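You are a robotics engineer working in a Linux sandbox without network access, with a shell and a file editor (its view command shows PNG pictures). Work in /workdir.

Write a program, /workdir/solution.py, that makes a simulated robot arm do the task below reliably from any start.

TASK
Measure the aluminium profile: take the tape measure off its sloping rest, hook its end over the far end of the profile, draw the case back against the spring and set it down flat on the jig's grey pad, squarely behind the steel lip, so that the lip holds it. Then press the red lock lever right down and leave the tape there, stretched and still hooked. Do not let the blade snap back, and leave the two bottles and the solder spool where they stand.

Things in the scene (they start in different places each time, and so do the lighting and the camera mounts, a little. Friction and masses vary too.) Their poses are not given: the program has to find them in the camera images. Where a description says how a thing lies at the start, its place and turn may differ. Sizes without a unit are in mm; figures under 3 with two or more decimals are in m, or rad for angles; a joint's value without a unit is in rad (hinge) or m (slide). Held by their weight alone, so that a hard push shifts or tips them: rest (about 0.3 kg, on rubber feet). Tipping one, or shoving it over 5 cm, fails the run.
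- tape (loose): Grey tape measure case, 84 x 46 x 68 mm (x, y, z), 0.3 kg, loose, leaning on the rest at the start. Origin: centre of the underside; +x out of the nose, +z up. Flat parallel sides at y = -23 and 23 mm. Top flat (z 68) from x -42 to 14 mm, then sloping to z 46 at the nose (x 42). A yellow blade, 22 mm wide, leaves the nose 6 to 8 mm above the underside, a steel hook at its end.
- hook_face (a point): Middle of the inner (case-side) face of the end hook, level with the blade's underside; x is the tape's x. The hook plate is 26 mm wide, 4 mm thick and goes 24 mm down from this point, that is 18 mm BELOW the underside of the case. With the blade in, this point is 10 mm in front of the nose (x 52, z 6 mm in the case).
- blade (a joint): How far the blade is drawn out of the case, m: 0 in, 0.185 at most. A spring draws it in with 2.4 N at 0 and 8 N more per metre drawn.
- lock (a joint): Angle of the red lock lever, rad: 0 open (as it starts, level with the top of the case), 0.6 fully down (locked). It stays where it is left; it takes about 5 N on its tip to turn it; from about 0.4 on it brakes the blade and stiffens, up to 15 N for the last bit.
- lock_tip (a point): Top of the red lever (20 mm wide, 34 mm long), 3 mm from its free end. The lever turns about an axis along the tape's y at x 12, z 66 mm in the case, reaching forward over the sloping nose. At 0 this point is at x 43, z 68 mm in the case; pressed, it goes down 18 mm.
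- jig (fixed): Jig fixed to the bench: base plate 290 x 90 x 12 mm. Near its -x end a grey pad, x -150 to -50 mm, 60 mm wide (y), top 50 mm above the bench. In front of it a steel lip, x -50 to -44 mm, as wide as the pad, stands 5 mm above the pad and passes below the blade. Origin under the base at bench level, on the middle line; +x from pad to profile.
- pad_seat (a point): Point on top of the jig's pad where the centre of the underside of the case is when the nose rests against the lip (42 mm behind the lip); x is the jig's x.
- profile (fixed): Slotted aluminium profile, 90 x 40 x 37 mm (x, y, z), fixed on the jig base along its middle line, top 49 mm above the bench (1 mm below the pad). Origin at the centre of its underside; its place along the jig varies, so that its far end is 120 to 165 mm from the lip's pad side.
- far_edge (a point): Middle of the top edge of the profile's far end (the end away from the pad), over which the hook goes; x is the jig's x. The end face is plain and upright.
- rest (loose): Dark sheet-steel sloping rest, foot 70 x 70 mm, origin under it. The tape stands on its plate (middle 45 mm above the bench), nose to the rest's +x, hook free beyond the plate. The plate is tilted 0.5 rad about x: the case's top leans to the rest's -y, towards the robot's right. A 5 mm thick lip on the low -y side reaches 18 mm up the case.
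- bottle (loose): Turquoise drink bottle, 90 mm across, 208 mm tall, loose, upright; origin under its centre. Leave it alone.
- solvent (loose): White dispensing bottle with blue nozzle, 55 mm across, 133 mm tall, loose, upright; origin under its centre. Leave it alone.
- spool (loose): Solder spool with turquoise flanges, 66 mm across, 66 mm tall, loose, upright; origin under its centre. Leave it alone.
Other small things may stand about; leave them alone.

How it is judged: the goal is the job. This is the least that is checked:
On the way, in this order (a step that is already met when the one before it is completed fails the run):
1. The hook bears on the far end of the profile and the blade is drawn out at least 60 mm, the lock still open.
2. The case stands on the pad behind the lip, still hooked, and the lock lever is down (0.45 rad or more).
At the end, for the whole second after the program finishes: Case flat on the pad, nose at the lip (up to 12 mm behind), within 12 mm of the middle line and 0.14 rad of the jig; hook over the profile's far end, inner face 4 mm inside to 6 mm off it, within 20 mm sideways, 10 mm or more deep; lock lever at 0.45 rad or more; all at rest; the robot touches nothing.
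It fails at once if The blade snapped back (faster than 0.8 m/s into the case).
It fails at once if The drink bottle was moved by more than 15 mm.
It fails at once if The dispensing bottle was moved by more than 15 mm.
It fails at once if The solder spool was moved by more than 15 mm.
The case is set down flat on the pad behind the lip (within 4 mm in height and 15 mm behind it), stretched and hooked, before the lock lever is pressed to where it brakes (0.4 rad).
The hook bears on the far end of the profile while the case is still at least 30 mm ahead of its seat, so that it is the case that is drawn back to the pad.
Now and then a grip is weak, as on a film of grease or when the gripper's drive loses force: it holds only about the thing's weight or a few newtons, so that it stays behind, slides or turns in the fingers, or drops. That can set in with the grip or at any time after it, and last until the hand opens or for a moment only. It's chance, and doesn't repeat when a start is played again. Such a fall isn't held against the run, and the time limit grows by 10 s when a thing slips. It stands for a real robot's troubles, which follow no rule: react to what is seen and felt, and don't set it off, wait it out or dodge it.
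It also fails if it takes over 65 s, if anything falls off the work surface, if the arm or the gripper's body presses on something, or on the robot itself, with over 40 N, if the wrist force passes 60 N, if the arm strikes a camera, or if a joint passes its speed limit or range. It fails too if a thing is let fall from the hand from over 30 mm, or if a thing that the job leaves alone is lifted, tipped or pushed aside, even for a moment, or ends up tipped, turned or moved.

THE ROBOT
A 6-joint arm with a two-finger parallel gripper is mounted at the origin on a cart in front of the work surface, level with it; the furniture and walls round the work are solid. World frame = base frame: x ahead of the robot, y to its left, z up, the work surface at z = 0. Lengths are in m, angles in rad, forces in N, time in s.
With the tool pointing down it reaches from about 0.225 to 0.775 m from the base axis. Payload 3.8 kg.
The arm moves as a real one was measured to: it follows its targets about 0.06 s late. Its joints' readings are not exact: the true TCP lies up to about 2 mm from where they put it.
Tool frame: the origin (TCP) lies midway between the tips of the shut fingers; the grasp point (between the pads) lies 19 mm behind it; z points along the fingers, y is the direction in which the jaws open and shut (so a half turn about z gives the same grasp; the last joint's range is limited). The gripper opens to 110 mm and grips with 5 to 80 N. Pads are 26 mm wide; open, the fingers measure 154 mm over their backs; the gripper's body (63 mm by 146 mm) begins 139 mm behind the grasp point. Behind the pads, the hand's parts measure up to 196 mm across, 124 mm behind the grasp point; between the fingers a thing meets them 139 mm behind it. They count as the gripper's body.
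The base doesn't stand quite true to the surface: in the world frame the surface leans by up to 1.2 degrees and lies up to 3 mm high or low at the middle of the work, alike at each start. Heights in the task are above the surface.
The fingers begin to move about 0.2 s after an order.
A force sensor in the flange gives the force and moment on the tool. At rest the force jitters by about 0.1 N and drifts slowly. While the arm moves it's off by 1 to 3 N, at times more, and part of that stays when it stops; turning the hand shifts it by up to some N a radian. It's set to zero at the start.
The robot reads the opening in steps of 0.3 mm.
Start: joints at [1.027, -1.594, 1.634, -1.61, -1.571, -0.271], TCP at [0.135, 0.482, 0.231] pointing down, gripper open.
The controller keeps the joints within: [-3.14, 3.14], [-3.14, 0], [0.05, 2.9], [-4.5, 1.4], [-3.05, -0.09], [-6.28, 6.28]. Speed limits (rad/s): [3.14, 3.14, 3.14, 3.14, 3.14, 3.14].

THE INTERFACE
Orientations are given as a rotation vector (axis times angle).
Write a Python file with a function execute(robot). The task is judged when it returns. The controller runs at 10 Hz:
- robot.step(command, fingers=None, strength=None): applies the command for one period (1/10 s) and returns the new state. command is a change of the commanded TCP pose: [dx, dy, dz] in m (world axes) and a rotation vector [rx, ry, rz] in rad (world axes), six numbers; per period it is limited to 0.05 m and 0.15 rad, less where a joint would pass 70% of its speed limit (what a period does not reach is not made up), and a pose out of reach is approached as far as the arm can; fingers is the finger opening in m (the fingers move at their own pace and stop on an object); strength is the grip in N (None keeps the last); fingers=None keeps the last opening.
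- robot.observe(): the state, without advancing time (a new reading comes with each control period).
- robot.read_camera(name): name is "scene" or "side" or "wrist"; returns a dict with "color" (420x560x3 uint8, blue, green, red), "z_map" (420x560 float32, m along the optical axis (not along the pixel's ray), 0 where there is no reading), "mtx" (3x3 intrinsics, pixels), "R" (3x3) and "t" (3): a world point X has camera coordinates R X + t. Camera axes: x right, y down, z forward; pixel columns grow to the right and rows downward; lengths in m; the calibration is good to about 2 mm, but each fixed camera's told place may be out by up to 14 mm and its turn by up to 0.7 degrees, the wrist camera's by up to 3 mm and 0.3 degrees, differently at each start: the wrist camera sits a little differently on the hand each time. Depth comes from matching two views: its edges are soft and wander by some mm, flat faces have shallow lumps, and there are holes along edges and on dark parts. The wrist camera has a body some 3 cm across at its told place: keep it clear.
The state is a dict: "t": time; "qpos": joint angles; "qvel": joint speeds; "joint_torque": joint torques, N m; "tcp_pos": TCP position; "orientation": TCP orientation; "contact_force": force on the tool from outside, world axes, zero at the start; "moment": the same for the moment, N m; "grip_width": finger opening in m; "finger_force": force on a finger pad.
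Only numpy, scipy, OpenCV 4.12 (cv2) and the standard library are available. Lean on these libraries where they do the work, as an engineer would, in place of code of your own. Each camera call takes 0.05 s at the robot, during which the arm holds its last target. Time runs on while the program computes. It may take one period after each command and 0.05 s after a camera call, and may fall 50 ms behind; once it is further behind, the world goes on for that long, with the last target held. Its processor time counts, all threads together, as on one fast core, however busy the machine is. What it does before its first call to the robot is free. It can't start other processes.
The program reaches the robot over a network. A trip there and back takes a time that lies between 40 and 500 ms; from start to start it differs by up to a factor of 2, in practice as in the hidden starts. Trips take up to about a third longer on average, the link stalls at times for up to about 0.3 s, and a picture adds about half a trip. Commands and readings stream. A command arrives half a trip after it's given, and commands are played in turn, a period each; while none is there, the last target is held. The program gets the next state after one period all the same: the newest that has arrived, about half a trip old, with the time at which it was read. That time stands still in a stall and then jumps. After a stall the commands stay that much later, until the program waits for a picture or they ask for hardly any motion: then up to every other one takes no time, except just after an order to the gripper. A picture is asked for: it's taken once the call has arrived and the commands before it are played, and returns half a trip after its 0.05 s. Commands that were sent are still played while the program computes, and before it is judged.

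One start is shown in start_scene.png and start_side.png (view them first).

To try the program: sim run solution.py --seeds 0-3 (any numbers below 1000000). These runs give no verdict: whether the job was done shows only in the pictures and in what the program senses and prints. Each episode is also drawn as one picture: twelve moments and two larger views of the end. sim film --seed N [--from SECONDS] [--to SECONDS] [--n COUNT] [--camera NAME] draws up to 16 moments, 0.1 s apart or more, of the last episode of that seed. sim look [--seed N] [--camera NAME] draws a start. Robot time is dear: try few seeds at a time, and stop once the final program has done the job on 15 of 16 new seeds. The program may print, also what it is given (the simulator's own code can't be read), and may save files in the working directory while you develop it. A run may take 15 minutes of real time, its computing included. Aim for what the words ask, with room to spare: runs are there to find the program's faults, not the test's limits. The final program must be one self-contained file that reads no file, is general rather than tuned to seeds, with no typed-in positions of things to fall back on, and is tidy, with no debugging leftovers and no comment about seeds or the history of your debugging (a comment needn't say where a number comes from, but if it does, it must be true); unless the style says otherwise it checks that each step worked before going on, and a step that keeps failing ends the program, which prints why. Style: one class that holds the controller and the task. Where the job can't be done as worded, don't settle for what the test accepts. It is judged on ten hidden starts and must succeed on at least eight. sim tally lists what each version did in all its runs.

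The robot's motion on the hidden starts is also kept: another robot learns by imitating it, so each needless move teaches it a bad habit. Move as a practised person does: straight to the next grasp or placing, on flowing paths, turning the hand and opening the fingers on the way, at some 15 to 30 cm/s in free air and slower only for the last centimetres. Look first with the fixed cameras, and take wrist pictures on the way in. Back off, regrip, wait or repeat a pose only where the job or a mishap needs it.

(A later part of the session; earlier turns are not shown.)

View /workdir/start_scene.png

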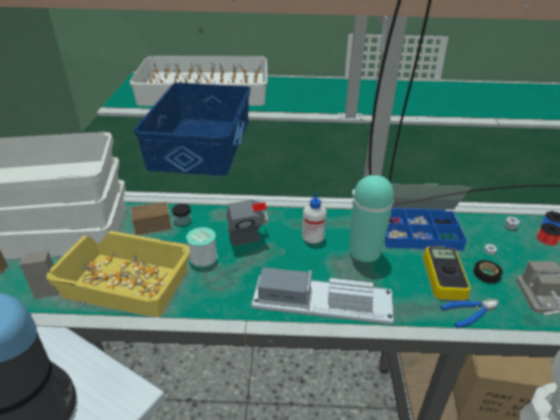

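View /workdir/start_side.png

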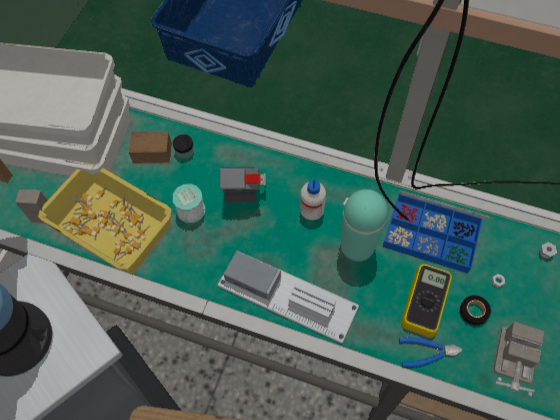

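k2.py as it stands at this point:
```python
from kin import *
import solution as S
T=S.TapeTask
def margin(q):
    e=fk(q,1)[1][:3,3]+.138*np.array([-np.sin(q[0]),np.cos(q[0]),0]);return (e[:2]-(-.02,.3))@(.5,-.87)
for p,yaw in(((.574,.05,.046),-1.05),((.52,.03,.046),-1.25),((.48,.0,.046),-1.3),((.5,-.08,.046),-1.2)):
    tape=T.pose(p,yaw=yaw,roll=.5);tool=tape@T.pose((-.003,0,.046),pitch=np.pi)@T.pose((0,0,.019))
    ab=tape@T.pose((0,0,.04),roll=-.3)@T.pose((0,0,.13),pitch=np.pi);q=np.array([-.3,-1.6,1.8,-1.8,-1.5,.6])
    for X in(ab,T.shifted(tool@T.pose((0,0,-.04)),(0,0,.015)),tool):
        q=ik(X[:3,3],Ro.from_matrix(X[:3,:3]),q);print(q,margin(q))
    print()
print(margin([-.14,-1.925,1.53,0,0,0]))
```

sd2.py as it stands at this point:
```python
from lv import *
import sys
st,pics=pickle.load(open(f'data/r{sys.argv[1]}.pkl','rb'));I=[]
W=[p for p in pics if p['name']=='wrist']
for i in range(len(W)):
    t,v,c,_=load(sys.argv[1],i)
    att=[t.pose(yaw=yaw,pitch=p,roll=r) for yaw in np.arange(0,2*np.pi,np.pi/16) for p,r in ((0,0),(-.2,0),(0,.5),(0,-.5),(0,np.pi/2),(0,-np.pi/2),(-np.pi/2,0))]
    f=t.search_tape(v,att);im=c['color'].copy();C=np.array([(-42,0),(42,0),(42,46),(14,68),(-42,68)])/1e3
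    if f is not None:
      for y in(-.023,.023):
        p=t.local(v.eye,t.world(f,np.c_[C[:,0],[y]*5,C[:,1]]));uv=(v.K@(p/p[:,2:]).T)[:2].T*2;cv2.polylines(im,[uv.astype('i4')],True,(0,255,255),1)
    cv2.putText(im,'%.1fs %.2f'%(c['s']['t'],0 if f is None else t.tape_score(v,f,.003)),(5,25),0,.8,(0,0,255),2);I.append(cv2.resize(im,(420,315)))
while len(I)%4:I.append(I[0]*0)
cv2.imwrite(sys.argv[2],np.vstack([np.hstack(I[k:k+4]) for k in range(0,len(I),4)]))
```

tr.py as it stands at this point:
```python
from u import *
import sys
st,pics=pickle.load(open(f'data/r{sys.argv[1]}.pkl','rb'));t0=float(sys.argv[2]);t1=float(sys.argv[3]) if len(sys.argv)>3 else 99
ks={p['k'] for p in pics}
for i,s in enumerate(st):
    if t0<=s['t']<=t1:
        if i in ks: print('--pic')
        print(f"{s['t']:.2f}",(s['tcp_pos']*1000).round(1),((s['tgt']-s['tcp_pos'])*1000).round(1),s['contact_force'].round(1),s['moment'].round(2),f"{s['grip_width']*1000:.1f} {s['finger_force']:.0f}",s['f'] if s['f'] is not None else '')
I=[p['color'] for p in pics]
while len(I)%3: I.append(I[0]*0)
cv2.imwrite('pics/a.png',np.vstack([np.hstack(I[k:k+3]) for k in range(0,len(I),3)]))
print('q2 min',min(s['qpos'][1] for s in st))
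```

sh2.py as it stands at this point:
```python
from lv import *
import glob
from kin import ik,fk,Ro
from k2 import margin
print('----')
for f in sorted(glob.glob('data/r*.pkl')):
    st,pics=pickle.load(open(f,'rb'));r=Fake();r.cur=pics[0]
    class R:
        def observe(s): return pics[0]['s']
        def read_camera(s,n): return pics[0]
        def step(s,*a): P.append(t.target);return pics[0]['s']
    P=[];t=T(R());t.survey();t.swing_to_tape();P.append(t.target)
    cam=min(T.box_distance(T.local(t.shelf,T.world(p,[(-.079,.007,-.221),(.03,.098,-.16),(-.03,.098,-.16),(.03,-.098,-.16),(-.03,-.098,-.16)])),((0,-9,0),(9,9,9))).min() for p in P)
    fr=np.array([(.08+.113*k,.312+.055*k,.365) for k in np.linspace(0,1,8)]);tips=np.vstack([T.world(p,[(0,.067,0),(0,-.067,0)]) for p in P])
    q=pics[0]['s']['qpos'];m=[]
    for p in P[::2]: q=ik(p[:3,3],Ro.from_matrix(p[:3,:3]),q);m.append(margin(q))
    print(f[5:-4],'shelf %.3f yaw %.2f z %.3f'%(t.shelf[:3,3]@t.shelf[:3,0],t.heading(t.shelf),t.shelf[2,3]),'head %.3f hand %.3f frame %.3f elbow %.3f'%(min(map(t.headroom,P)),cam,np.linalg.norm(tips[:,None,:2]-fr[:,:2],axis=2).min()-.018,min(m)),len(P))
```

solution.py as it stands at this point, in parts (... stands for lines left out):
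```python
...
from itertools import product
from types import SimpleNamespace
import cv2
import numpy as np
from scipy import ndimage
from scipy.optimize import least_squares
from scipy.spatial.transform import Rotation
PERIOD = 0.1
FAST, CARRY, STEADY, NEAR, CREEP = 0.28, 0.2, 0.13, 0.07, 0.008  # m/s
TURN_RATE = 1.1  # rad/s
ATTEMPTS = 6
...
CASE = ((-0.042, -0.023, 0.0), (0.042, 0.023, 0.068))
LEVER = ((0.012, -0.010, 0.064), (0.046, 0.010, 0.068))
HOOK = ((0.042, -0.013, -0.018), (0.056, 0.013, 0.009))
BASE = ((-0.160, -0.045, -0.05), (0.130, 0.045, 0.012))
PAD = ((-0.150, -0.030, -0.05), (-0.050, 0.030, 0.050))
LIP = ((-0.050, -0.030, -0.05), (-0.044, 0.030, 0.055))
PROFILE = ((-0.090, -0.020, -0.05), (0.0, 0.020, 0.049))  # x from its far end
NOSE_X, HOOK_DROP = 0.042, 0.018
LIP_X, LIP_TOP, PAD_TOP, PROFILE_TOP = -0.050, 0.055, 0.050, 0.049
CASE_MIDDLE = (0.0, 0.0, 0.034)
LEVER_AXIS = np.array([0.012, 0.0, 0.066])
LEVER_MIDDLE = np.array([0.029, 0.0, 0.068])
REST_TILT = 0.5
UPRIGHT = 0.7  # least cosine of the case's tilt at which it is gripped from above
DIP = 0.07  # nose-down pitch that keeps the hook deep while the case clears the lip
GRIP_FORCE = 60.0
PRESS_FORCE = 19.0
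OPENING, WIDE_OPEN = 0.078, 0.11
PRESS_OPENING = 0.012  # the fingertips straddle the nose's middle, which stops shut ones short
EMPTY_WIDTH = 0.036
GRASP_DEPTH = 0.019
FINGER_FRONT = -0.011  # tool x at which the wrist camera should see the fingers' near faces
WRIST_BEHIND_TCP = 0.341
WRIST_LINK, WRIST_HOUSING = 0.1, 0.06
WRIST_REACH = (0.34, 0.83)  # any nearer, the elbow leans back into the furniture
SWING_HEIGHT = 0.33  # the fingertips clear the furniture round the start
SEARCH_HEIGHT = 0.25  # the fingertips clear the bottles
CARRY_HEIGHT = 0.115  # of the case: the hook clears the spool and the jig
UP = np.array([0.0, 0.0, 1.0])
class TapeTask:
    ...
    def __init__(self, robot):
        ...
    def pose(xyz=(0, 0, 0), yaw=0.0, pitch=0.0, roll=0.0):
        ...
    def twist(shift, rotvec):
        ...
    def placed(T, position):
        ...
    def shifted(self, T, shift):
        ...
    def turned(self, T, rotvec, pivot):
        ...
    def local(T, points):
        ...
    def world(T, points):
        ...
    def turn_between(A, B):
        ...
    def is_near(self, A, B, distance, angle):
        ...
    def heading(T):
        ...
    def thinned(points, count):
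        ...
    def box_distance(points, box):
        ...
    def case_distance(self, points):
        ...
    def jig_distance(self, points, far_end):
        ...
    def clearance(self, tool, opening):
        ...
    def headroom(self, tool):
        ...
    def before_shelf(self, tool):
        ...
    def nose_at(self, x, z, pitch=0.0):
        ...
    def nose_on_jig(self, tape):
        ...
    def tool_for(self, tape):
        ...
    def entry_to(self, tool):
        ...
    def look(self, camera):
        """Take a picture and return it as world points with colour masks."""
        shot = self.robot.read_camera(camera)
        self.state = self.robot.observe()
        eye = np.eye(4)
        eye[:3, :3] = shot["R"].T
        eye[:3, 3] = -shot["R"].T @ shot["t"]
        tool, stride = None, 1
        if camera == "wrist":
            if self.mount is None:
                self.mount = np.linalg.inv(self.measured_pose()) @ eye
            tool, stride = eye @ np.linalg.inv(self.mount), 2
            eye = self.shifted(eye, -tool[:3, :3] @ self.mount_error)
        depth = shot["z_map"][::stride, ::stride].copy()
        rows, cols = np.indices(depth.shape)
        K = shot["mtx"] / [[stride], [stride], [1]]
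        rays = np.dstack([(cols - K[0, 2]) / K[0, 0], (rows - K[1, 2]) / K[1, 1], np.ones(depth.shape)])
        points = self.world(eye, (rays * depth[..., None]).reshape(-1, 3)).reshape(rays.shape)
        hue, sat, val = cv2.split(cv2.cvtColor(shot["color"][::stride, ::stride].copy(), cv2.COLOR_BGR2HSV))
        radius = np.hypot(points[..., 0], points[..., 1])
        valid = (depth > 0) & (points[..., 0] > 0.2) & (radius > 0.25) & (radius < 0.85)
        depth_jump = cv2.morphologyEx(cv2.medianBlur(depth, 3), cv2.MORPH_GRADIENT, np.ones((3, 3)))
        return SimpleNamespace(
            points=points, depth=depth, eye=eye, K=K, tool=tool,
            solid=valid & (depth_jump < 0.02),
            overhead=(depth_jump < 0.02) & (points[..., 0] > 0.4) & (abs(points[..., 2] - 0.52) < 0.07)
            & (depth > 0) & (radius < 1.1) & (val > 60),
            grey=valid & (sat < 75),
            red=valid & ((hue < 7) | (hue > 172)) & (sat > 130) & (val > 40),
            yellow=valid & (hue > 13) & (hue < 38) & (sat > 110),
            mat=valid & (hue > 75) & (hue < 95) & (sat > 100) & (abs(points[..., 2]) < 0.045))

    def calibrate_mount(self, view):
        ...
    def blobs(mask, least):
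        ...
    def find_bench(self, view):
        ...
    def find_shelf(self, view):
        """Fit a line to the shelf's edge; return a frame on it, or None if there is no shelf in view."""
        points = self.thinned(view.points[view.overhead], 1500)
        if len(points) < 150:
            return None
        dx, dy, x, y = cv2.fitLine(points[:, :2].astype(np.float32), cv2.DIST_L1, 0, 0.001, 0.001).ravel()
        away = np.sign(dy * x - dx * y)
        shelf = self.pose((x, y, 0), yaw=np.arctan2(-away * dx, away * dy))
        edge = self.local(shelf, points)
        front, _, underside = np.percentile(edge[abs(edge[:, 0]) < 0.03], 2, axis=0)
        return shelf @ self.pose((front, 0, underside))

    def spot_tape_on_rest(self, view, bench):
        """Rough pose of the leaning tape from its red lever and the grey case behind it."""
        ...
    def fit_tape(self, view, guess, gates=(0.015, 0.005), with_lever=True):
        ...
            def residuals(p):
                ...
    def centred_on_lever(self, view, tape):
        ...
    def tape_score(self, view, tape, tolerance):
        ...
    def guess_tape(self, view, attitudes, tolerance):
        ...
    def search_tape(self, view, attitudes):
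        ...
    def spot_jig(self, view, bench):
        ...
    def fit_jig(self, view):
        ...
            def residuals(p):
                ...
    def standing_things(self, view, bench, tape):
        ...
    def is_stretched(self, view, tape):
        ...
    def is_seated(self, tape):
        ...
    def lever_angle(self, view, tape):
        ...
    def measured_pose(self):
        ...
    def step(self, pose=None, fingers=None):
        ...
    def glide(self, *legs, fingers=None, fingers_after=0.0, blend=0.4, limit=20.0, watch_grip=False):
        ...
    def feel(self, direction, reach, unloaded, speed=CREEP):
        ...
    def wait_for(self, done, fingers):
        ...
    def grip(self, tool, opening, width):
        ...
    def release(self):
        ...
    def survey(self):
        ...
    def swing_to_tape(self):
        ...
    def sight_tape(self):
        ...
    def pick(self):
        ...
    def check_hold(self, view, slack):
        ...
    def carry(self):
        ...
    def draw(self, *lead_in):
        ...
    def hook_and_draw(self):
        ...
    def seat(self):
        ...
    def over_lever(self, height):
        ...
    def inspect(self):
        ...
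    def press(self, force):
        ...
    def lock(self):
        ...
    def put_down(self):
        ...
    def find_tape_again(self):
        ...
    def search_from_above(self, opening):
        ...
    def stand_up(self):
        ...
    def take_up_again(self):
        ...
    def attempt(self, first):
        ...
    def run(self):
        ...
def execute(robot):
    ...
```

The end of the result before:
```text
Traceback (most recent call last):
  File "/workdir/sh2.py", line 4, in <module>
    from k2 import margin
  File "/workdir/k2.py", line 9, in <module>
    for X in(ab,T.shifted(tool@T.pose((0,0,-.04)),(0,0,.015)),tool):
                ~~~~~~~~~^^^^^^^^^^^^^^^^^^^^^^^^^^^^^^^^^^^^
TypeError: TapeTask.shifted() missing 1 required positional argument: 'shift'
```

```bash
cd /workdir; sed -i 's/^from k2 import margin/def margin(q):\n    e=fk(q,1)[1][:3,3]+.138*np.array([-np.sin(q[0]),np.cos(q[0]),0]);return (e[:2]-(-.02,.3))@(.5,-.87)/' sh2.py; python3 sh2.py
```

```text
----
r13445 shelf 0.545 yaw 0.59 z 0.461 head 0.005 hand -0.012 frame 0.072 elbow 0.110 36
r24016 shelf 0.567 yaw 0.59 z 0.464 head 0.023 hand 0.010 frame 0.073 elbow 0.119 35
r24319 shelf 0.556 yaw 0.60 z 0.469 head 0.008 hand -0.003 frame 0.074 elbow 0.125 39
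r25645 shelf 0.536 yaw 0.61 z 0.467 head -0.009 hand -0.023 frame 0.073 elbow 0.122 38
r26331 shelf 0.523 yaw 0.64 z 0.466 head -0.026 hand -0.042 frame 0.073 elbow 0.115 35
r3417 shelf 0.546 yaw 0.60 z 0.465 head 0.011 hand -0.009 frame 0.071 elbow 0.092 35
r39103 shelf 0.529 yaw 0.63 z 0.470 head -0.014 hand -0.031 frame 0.073 elbow 0.091 36
r44918 shelf 0.541 yaw 0.62 z 0.470 head -0.010 hand -0.026 frame 0.073 elbow 0.130 37
r5101 shelf 0.533 yaw 0.61 z 0.469 head -0.017 hand -0.030 frame 0.074 elbow 0.128 38
r672 shelf 0.560 yaw 0.60 z 0.465 head 0.011 hand -0.005 frame 0.074 elbow 0.130 35
r68651 shelf 0.542 yaw 0.61 z 0.467 head -0.008 hand -0.022 frame 0.074 elbow 0.130 35
r71750 shelf 0.550 yaw 0.60 z 0.464 head 0.012 hand -0.005 frame 0.072 elbow 0.092 36
r75676 shelf 0.531 yaw 0.64 z 0.461 head -0.020 hand -0.036 frame 0.073 elbow 0.122 34
r81508 shelf 0.558 yaw 0.60 z 0.469 head 0.013 hand 0.001 frame 0.074 elbow 0.123 38
r83016 shelf 0.559 yaw 0.58 z 0.467 head 0.018 hand 0.004 frame 0.073 elbow 0.122 35
r92862 shelf 0.563 yaw 0.59 z 0.464 head 0.021 hand 0.007 frame 0.073 elbow 0.118 35
r94907 shelf 0.547 yaw 0.59 z 0.466 head 0.010 hand -0.007 frame 0.072 elbow 0.098 38
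r95466 shelf 0.549 yaw 0.62 z 0.469 head 0.004 hand -0.012 frame 0.073 elbow 0.113 35
r98626 shelf 0.533 yaw 0.62 z 0.463 head -0.019 hand -0.032 frame 0.074 elbow 0.129 39
r98654 shelf 0.534 yaw 0.62 z 0.502 head -0.007 hand -0.024 frame 0.073 elbow 0.095 36
```

```bash
cd /workdir; python3 - <<'E'
s=open('solution.py').read()
a=s[s.index("            overhead=(depth_jump"):s.index("            grey=valid &")]
s=s.replace(a,'''            wood=(depth > 0) & (depth_jump < 0.02) & (hue < 20) & (sat > 40) & (val > 50),
''')
s=s.replace('''        """Fit a line to the shelf's edge; return a frame on it, or None if there is no shelf in view."""
        points = self.thinned(view.points[view.overhead], 1500)
''','''        """Fit a line to the shelf's wooden edge; return a frame on it, or None if none is in view."""
        points = view.points[view.wood]
        points = self.thinned(points[(points[:, 2] > 0.4) & (points[:, 0] > 0.4) & (points[:, 0] < 1.1)], 1500)
''')
open('solution.py','w').write(s)
E
python3 sh2.py
```

```text
----
r13445 shelf 0.597 yaw 0.53 z 0.421 head 0.068 hand 0.052 frame 0.072 elbow 0.110 36
r24016 shelf 0.616 yaw 0.52 z 0.497 head 0.084 hand 0.072 frame 0.073 elbow 0.119 35
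r24319 shelf 0.618 yaw 0.52 z 0.496 head 0.085 hand 0.075 frame 0.074 elbow 0.125 39
r25645 shelf 0.592 yaw 0.53 z 0.416 head 0.059 hand 0.046 frame 0.073 elbow 0.122 38
r26331 shelf 0.601 yaw 0.54 z 0.494 head 0.069 hand 0.055 frame 0.073 elbow 0.115 35
r3417 shelf 0.604 yaw 0.52 z 0.417 head 0.081 hand 0.063 frame 0.071 elbow 0.092 35
r39103 shelf 0.607 yaw 0.53 z 0.489 head 0.079 hand 0.066 frame 0.073 elbow 0.091 36
r44918 shelf 0.612 yaw 0.53 z 0.492 head 0.072 hand 0.052 frame 0.073 elbow 0.130 37
r5101 shelf 0.599 yaw 0.53 z 0.486 head 0.062 hand 0.047 frame 0.074 elbow 0.128 38
r672 shelf 0.614 yaw 0.53 z 0.496 head 0.069 hand 0.048 frame 0.074 elbow 0.130 35
r68651 shelf 0.613 yaw 0.52 z 0.488 head 0.075 hand 0.056 frame 0.074 elbow 0.130 35
r71750 shelf 0.600 yaw 0.53 z 0.497 head 0.074 hand 0.059 frame 0.072 elbow 0.092 36
r75676 shelf 0.610 yaw 0.53 z 0.479 head 0.076 hand 0.061 frame 0.073 elbow 0.122 34
r81508 shelf 0.623 yaw 0.51 z 0.506 head 0.093 hand 0.082 frame 0.074 elbow 0.123 38
r83016 shelf 0.599 yaw 0.52 z 0.482 head 0.067 hand 0.053 frame 0.073 elbow 0.122 35
r92862 shelf 0.613 yaw 0.52 z 0.490 head 0.082 hand 0.068 frame 0.073 elbow 0.118 35
r94907 shelf 0.601 yaw 0.52 z 0.422 head 0.075 hand 0.060 frame 0.072 elbow 0.098 38
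r95466 shelf 0.612 yaw 0.53 z 0.504 head 0.080 hand 0.067 frame 0.073 elbow 0.113 35
r98626 shelf 0.605 yaw 0.53 z 0.491 head 0.068 hand 0.051 frame 0.074 elbow 0.129 39
r98654 shelf 0.602 yaw 0.53 z 0.501 head 0.075 hand 0.061 frame 0.073 elbow 0.095 36
```

```bash
cd /workdir; python3 - <<'E'
s=open('solution.py').read()
a=s[s.index("        edge = self.local(shelf, points)\n"):s.index("        return shelf @ self.pose((front")]
s=s.replace(a,'''        edge = self.local(shelf, points)
        edge = edge[abs(edge[:, 0]) < 0.03]
        if len(edge) < 0.6 * len(points):
            return None
        front, underside = np.percentile(edge[:, 0], 2), np.percentile(edge[:, 2], 8)
''')
open('solution.py','w').write(s)
E
python3 sh2.py | cut -c1-40 | paste - - -
r(){ (cat solution.py tail.py flt.py; echo "FAULT=$2") > dev.py; echo "== $2"; sim run dev.py --seeds $1; }
r 20 "drop(9)"; r 23 "drop(11,4,.07)"; r 18 "drop(27,4,.07)"
```

```text
----	r13445 shelf 0.597 yaw 0.53 z 0.467 head	r24016 shelf 0.616 yaw 0.52 z 0.503 head
r24319 shelf 0.618 yaw 0.52 z 0.502 head	r25645 shelf 0.592 yaw 0.53 z 0.462 head	r26331 shelf 0.601 yaw 0.54 z 0.500 head
r3417 shelf 0.604 yaw 0.52 z 0.473 head 	r39103 shelf 0.607 yaw 0.53 z 0.495 head	r44918 shelf 0.612 yaw 0.53 z 0.499 head
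r5101 shelf 0.599 yaw 0.53 z 0.492 head 	r672 shelf 0.614 yaw 0.53 z 0.503 head 0	r68651 shelf 0.613 yaw 0.52 z 0.495 head
r71750 shelf 0.600 yaw 0.53 z 0.504 head	r75676 shelf 0.610 yaw 0.53 z 0.487 head	r81508 shelf 0.623 yaw 0.51 z 0.512 head
r83016 shelf 0.599 yaw 0.52 z 0.489 head	r92862 shelf 0.613 yaw 0.52 z 0.498 head	r94907 shelf 0.601 yaw 0.52 z 0.475 head
r95466 shelf 0.612 yaw 0.53 z 0.511 head	r98626 shelf 0.605 yaw 0.53 z 0.497 head	r98654 shelf 0.602 yaw 0.53 z 0.508 head
== drop(9)
seed 20: stopped at 20.67 s: the force at the wrist passed 60 N (20.67 s, 0.47 s of it while the program computed)
  peaks (forces smoothed over 0.04 s; joint_speed as a share of its limit): {'wrist_N': 64.07, 'joint_speed': 0.39}
  printed:
    At 6.7 s: the grip has gone weak.
    At 7.1 s: the tape slipped out of the fingers.
    log 44918 [0.0002 0.0002 0.    ] 6 pics
seed 20 drawn, picture: /workdir/pics/film_46_20.png
1 run
== drop(11,4,.07)
seed 23: ran (21.03 s, 0.28 s of it while the program computed)
  peaks (forces smoothed over 0.04 s; joint_speed as a share of its limit): {'wrist_N': 5.27, 'joint_speed': 0.29}
  printed:
    At 6.8 s: the grip has gone weak.
    At 7.7 s: the tape slipped out of the fingers.
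    At 11.8 s: the tape is not where it was glimpsed.
    At 14.6 s: the tape is not where it was glimpsed.
    At 17.0 s: the tape is not where it was glimpsed.
    At 19.7 s: the tape is not where it was glimpsed.
    Stopped: the job failed 6 times.
    log 13445 [ 0.0021 -0.      0.    ] 18 pics
seed 23 drawn, picture: /workdir/pics/film_47_23.png
1 run
== drop(27,4,.07)
seed 18: ran (25.95 s, 0.35 s of it while the program computed)
  peaks (forces smoothed over 0.04 s; joint_speed as a share of its limit): {'wrist_N': 25.04, 'joint_speed': 0.52}
  printed:
    At 8.9 s: the grip has gone weak.
    At 9.7 s: the tape slipped out of the fingers.
    Done: nose 2.7 mm behind the lip and 1.9 mm off the middle line, lever at 0.58 rad, far end 162 mm from the lip.
    log 24319 [ 0.0007 -0.0001  0.    ] 10 pics
seed 18 drawn, picture: /workdir/pics/film_48_18.png
1 run
```

```bash
cd /workdir; python3 sd2.py 44918 pics/c.png; python3 sd2.py 13445 pics/b.png; python3 tr.py 44918 11.5 | cut -c1-120 | awk 'NR%2==0 || NR>75'; python3 tr.py 24319 8.5 10 | cut -c1-120
```

View /workdir/pics/film_46_20.png

View /workdir/pics/c.png

View /workdir/pics/b.png

```text
11.62 [ 428.7 -144.9  119.9] [-1.5 -0.9 -0.2] [-0.1 -7.3  1.2] [ 0.93 -0.99 -0.06] 110.0 0 0.11
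11.82 [ 440.2 -138.1  115.7] [ 1.5  1.  -0.3] [-0.3 -4.9  2.4] [ 1.05 -1.24 -0.04] 110.0 0 0.11
12.02 [ 474.1 -118.3  112. ] [ 1.9  1.3 -0.3] [ 0.2 -5.9  1.6] [ 1.16 -1.31 -0.05] 110.0 0 0.11
12.22 [508.5 -98.3 108.3] [ 1.9  1.2 -0.3] [ 0.7 -5.6  2.1] [ 1.14 -1.31 -0.05] 110.0 0 0.11
12.42 [543.  -78.3 104.7] [ 1.9  1.2 -0.3] [ 0.7 -5.9  0.7] [ 1.16 -1.3  -0.05] 110.0 0 0.11
12.62 [577.3 -58.3 101. ] [ 1.9  1.3 -0.3] [ 1.3 -4.8  1.6] [ 1.2  -1.38 -0.02] 110.0 0 0.11
12.82 [601.5 -44.1  98.1] [1.1 0.6 0.1] [ 2.8 -4.8  0.9] [ 1.29 -1.58  0.01] 110.0 0 0.11
13.02 [604.3 -42.5  97.3] [-0.1 -0.   0.3] [ 0.9 -5.5  2.8] [ 1.04 -1.2  -0.02] 110.0 0 0.11
13.22 [604.1 -42.9  79.9] [-0.2  0.1 -1.8] [ 1.2 -5.4  2.3] [ 1.14 -1.33 -0.02] 110.0 0 0.11
13.42 [598.3 -47.9  50.6] [-0.4 -0.5 -1.3] [ 1.5 -5.5  2.5] [ 1.18 -1.4  -0.01] 110.0 0 0.11
13.62 [588.7 -56.8  29. ] [-0.6 -0.6 -1.3] [ 0.9 -5.4  1.6] [ 1.12 -1.35 -0.01] 110.0 0 0.11
13.82 [584.2 -61.   19.1] [-0.  -0.1 -0.2] [ 1.6 -5.5  1.6] [ 1.13 -1.35  0.  ] 110.0 0 0.11
14.02 [584.1 -61.1  18.8] [0. 0. 0.] [ 1.4 -5.   2.1] [ 1.14 -1.33 -0.01] 110.0 0 0.0
14.22 [584.1 -61.1  18.8] [-0.  0. -0.] [ 1.2 -5.3  2.1] [ 1.   -1.28  0.01] 82.2 60 0.0
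14.42 [584.  -61.1  19.1] [ 0.1 -0.   0. ] [ 1.6 -5.2 -2.8] [ 1.76 -2.13  0.05] 82.2 60 
14.62 [583.8 -60.9  30.5] [ 0.3 -0.2  1.6] [ 1.2 -5.5 -4.5] [ 1.92 -2.18 -0.02] 82.2 60 
14.82 [584.4 -60.5  52.6] [ 0.  -0.3  2.1] [ 0.8 -5.1 -3.1] [ 1.69 -1.91 -0.03] 82.2 60 
15.02 [586.4 -58.3  60.2] [ 0.3 -0.2  0.9] [ 1.1 -5.3 -3.1] [ 1.39 -1.63 -0.04] 82.2 60 
15.22 [589.  -55.9  63.1] [ 0.4 -0.   0.6] [ 0.5 -6.4 -3.3] [ 0.83 -1.05 -0.06] 82.2 60 
15.42 [591.7 -53.2  65.5] [0.5 0.  0.7] [ 0.9 -6.  -3.3] [ 0.24 -0.42 -0.07] 82.2 60 
15.62 [594.3 -50.6  67.9] [0.5 0.  0.7] [-0.4 -6.4 -5.1] [-0.39  0.23 -0.07] 82.2 60 
15.81 [596.9 -48.   70.2] [0.7 0.1 1. ] [-0.7 -6.2 -5.7] [-1.02  0.9  -0.07] 82.2 60 
16.02 [599.8 -45.3  72.7] [ 0.5 -0.   1. ] [-1.1 -6.8 -6.5] [-1.58  1.44 -0.09] 82.2 60 
16.22 [601.8 -43.5  71.7] [0.7 0.3 0.8] [-1.2 -7.7 -7.2] [-2.11  1.94 -0.12] 82.2 60 
16.42 [602.2 -43.1  61.6] [ 0.5  0.1 -0.1] [-0.3 -7.8 -7.6] [-2.2   2.08 -0.12] 82.2 60 
16.62 [602.3 -42.9  58.2] [ 0.4 -0.   0.6] [-0.3 -6.8 -5.8] [-2.02  1.93 -0.09] 82.2 60 
16.82 [602.3 -42.9  55.3] [ 0.3 -0.   0.3] [-0.4 -7.  -6.4] [-2.07  1.98 -0.1 ] 82.2 60 
17.02 [602.3 -42.9  52.1] [ 0.4 -0.   0.3] [-0.3 -6.8 -6.4] [-2.07  1.98 -0.09] 82.2 60 
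17.22 [602.3 -42.9  48.9] [ 0.4 -0.   0.3] [-0.5 -7.  -6.1] [-2.08  1.97 -0.09] 82.2 60 
17.42 [602.3 -42.9  45.7] [ 0.4 -0.   0.3] [-0.3 -6.9 -6.8] [-2.08  1.99 -0.09] 82.2 60 
17.62 [602.3 -42.9  42.5] [ 0.4 -0.   0.3] [-0.1 -6.8 -6.3] [-2.07  1.97 -0.08] 82.2 60 
17.82 [602.3 -42.9  39.3] [ 0.4 -0.   0.3] [-0.3 -6.9 -6.4] [-2.07  1.97 -0.09] 82.2 60 
18.02 [602.6 -42.9  36.5] [ 0.1 -0.  -0.1] [-1.8 -6.7  0.2] [-1.11  0.89  0.08] 82.2 60 
18.22 [603.  -43.1  36.4] [-0.4  0.1 -0.3] [ 0.2 -7.1 -1. ] [-1.43  0.7  -0.23] 82.2 60 0.102236
18.42 [602.8 -43.   36.3] [-0.1  0.1 -0.1] [ 0.4 -8.  -5.9] [-2.57  1.56 -0.4 ] 89.2 2 0.102236
--pic
18.85 [602.4 -42.9  36. ] [ 0.2 -0.   0.2] [-0.9 -7.2 -4.8] [-1.89  1.61 -0.15] 89.7 13 0.078
19.05 [601.5 -42.5  39. ] [0.6 0.  0.9] [-0.5 -7.1 -7. ] [-2.14  1.91 -0.08] 87.3 58 0.078
19.15 [601.2 -42.1  42.8] [0.4 0.1 0.9] [ 0.5 -7.5 -7.2] [-2.01  1.63 -0.11] 87.3 58 0.078
19.25 [600.7 -41.7  46.7] [0.3 0.1 0.7] [ 1.9 -7.5 -7.5] [-1.96  1.43 -0.11] 87.3 58 0.078
19.35 [600.3 -41.2  50.5] [0.1 0.1 0.6] [ 0.6 -7.8 -4.7] [-1.87  1.12 -0.2 ] 87.3 58 0.078
19.45 [599.6 -40.7  53.8] [0.3 0.1 1. ] [ 0.9 -6.9 -5.5] [-1.77  1.09 -0.15] 87.3 57 0.078
19.55 [599.  -40.3  57.7] [0.3 0.1 1. ] [ 2.3 -7.7 -5.2] [-1.64  0.91 -0.13] 87.3 57 0.078
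19.65 [598.5 -39.8  61.4] [0.3 0.1 1. ] [ 1.3 -8.9 -5.6] [-1.87  0.95 -0.23] 87.3 58 0.078
19.75 [597.9 -39.5  65.2] [0.3 0.2 1. ] [ 1.9 -8.1 -5.5] [-1.66  0.76 -0.21] 87.3 58 0.078
19.85 [597.4 -38.9  69. ] [0.2 0.1 0.9] [ 3.2 -6.5 -4.9] [-1.11  0.49 -0.15] 87.3 57 0.078
19.95 [596.8 -38.4  72.7] [0.3 0.1 0.9] [ 5.2 -7.2 -4.8] [-1.19  0.13 -0.27] 87.3 58 0.078
20.05 [596.3 -37.9  76.5] [0.2 0.  0.9] [ 3.5 -6.  -4.9] [-0.69  0.28 -0.13] 87.3 57 0.078
20.15 [595.7 -37.4  80.2] [ 0.3 -0.   1. ] [ 3.3 -6.3 -5.9] [-0.48  0.22 -0.15] 87.3 57 0.078
20.25 [595.1 -36.9  83.9] [ 0.3 -0.   1. ] [ 4.3 -4.7 -4.4] [-0.23  0.17 -0.12] 87.3 57 0.078
20.35 [594.6 -36.4  87.4] [ 0.2 -0.1  1. ] [ 4.1 -5.2 -3. ] [ 0.08  0.16 -0.13] 87.3 58 0.078
20.45 [594.3 -36.   88.2] [ 0.2 -0.2  0.8] [ 3.3 -3.1 -1.9] [ 0.42  0.25 -0.09] 87.3 58 0.078
20.55 [594.5 -36.2  82.5] [ 0.1 -0.4 -0.4] [ 3.3 -2.8 -2.4] [ 0.44  0.22 -0.09] 87.3 58 0.078
q2 min -1.64364
8.53 [ 451.2 -137.5  142.6] [-0.1  0.7  0.4] [ 3.1 -0.4 -4.5] [-0.1   0.03  0.09] 43.8 60 
8.62 [ 456.2 -156.5  138.5] [-0.1  0.7  0.4] [ 3.6  0.3 -4.3] [-0.13  0.    0.09] 43.8 60 
8.72 [ 461.2 -175.5  134.5] [-0.1  0.8  0.5] [ 2.4 -1.1 -4.4] [-0.15  0.    0.1 ] 43.8 60 0.07
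8.82 [ 466.2 -194.5  130.5] [-0.1  0.8  0.5] [ 4.4  0.1 -4. ] [-0.19 -0.01  0.1 ] 43.8 60 0.07
8.92 [ 470.8 -211.9  126.9] [ 0.2 -0.7  0. ] [ 2.8 -0.1 -0.5] [-0.17 -0.01  0.08] 53.1 0 0.07
--pic
9.24 [ 476.  -231.6  122.9] [0. 0. 0.] [ 3.3 -0.3  0.2] [-0.2  -0.02  0.11] 70.0 0 0.07
9.35 [ 476.  -231.5  123.4] [ 0.1 -0.1 -0.2] [ 3.3 -0.6 -0.6] [-0.2  -0.03  0.11] 70.0 0 0.0
9.45 [ 475.9 -231.5  127. ] [ 0.1 -0.1 -0.2] [ 2.8 -1.  -1.9] [-0.19 -0.02  0.11] 70.0 0 
9.54 [ 475.9 -231.5  135.1] [ 0.1 -0.1  1.2] [ 2.8 -0.8 -1.2] [-0.14 -0.03  0.11] 63.3 0 
9.65 [ 476.3 -232.5  147.4] [-0.1  0.3  0.8] [3.9 0.1 1.4] [-0.    0.01  0.11] 24.6 0 
9.75 [ 477.4 -236.2  154.8] [-0.1 -0.4  0.5] [ 3.1 -2.   1.4] [-0.35 -0.07  0.1 ] 2.9 0 0.078
9.84 [ 477.3 -236.4  156. ] [-0.1 -0.  -0.3] [ 3.3 -1.  -1.2] [-0.32 -0.06  0.1 ] 0.5 0 0.078
9.95 [ 476.4 -233.4  160.6] [ 0.2 -0.3 -0.2] [ 3.9 -2.  -2.1] [-0.43 -0.06  0.11] 9.6 0 0.078
q2 min -1.690128
```

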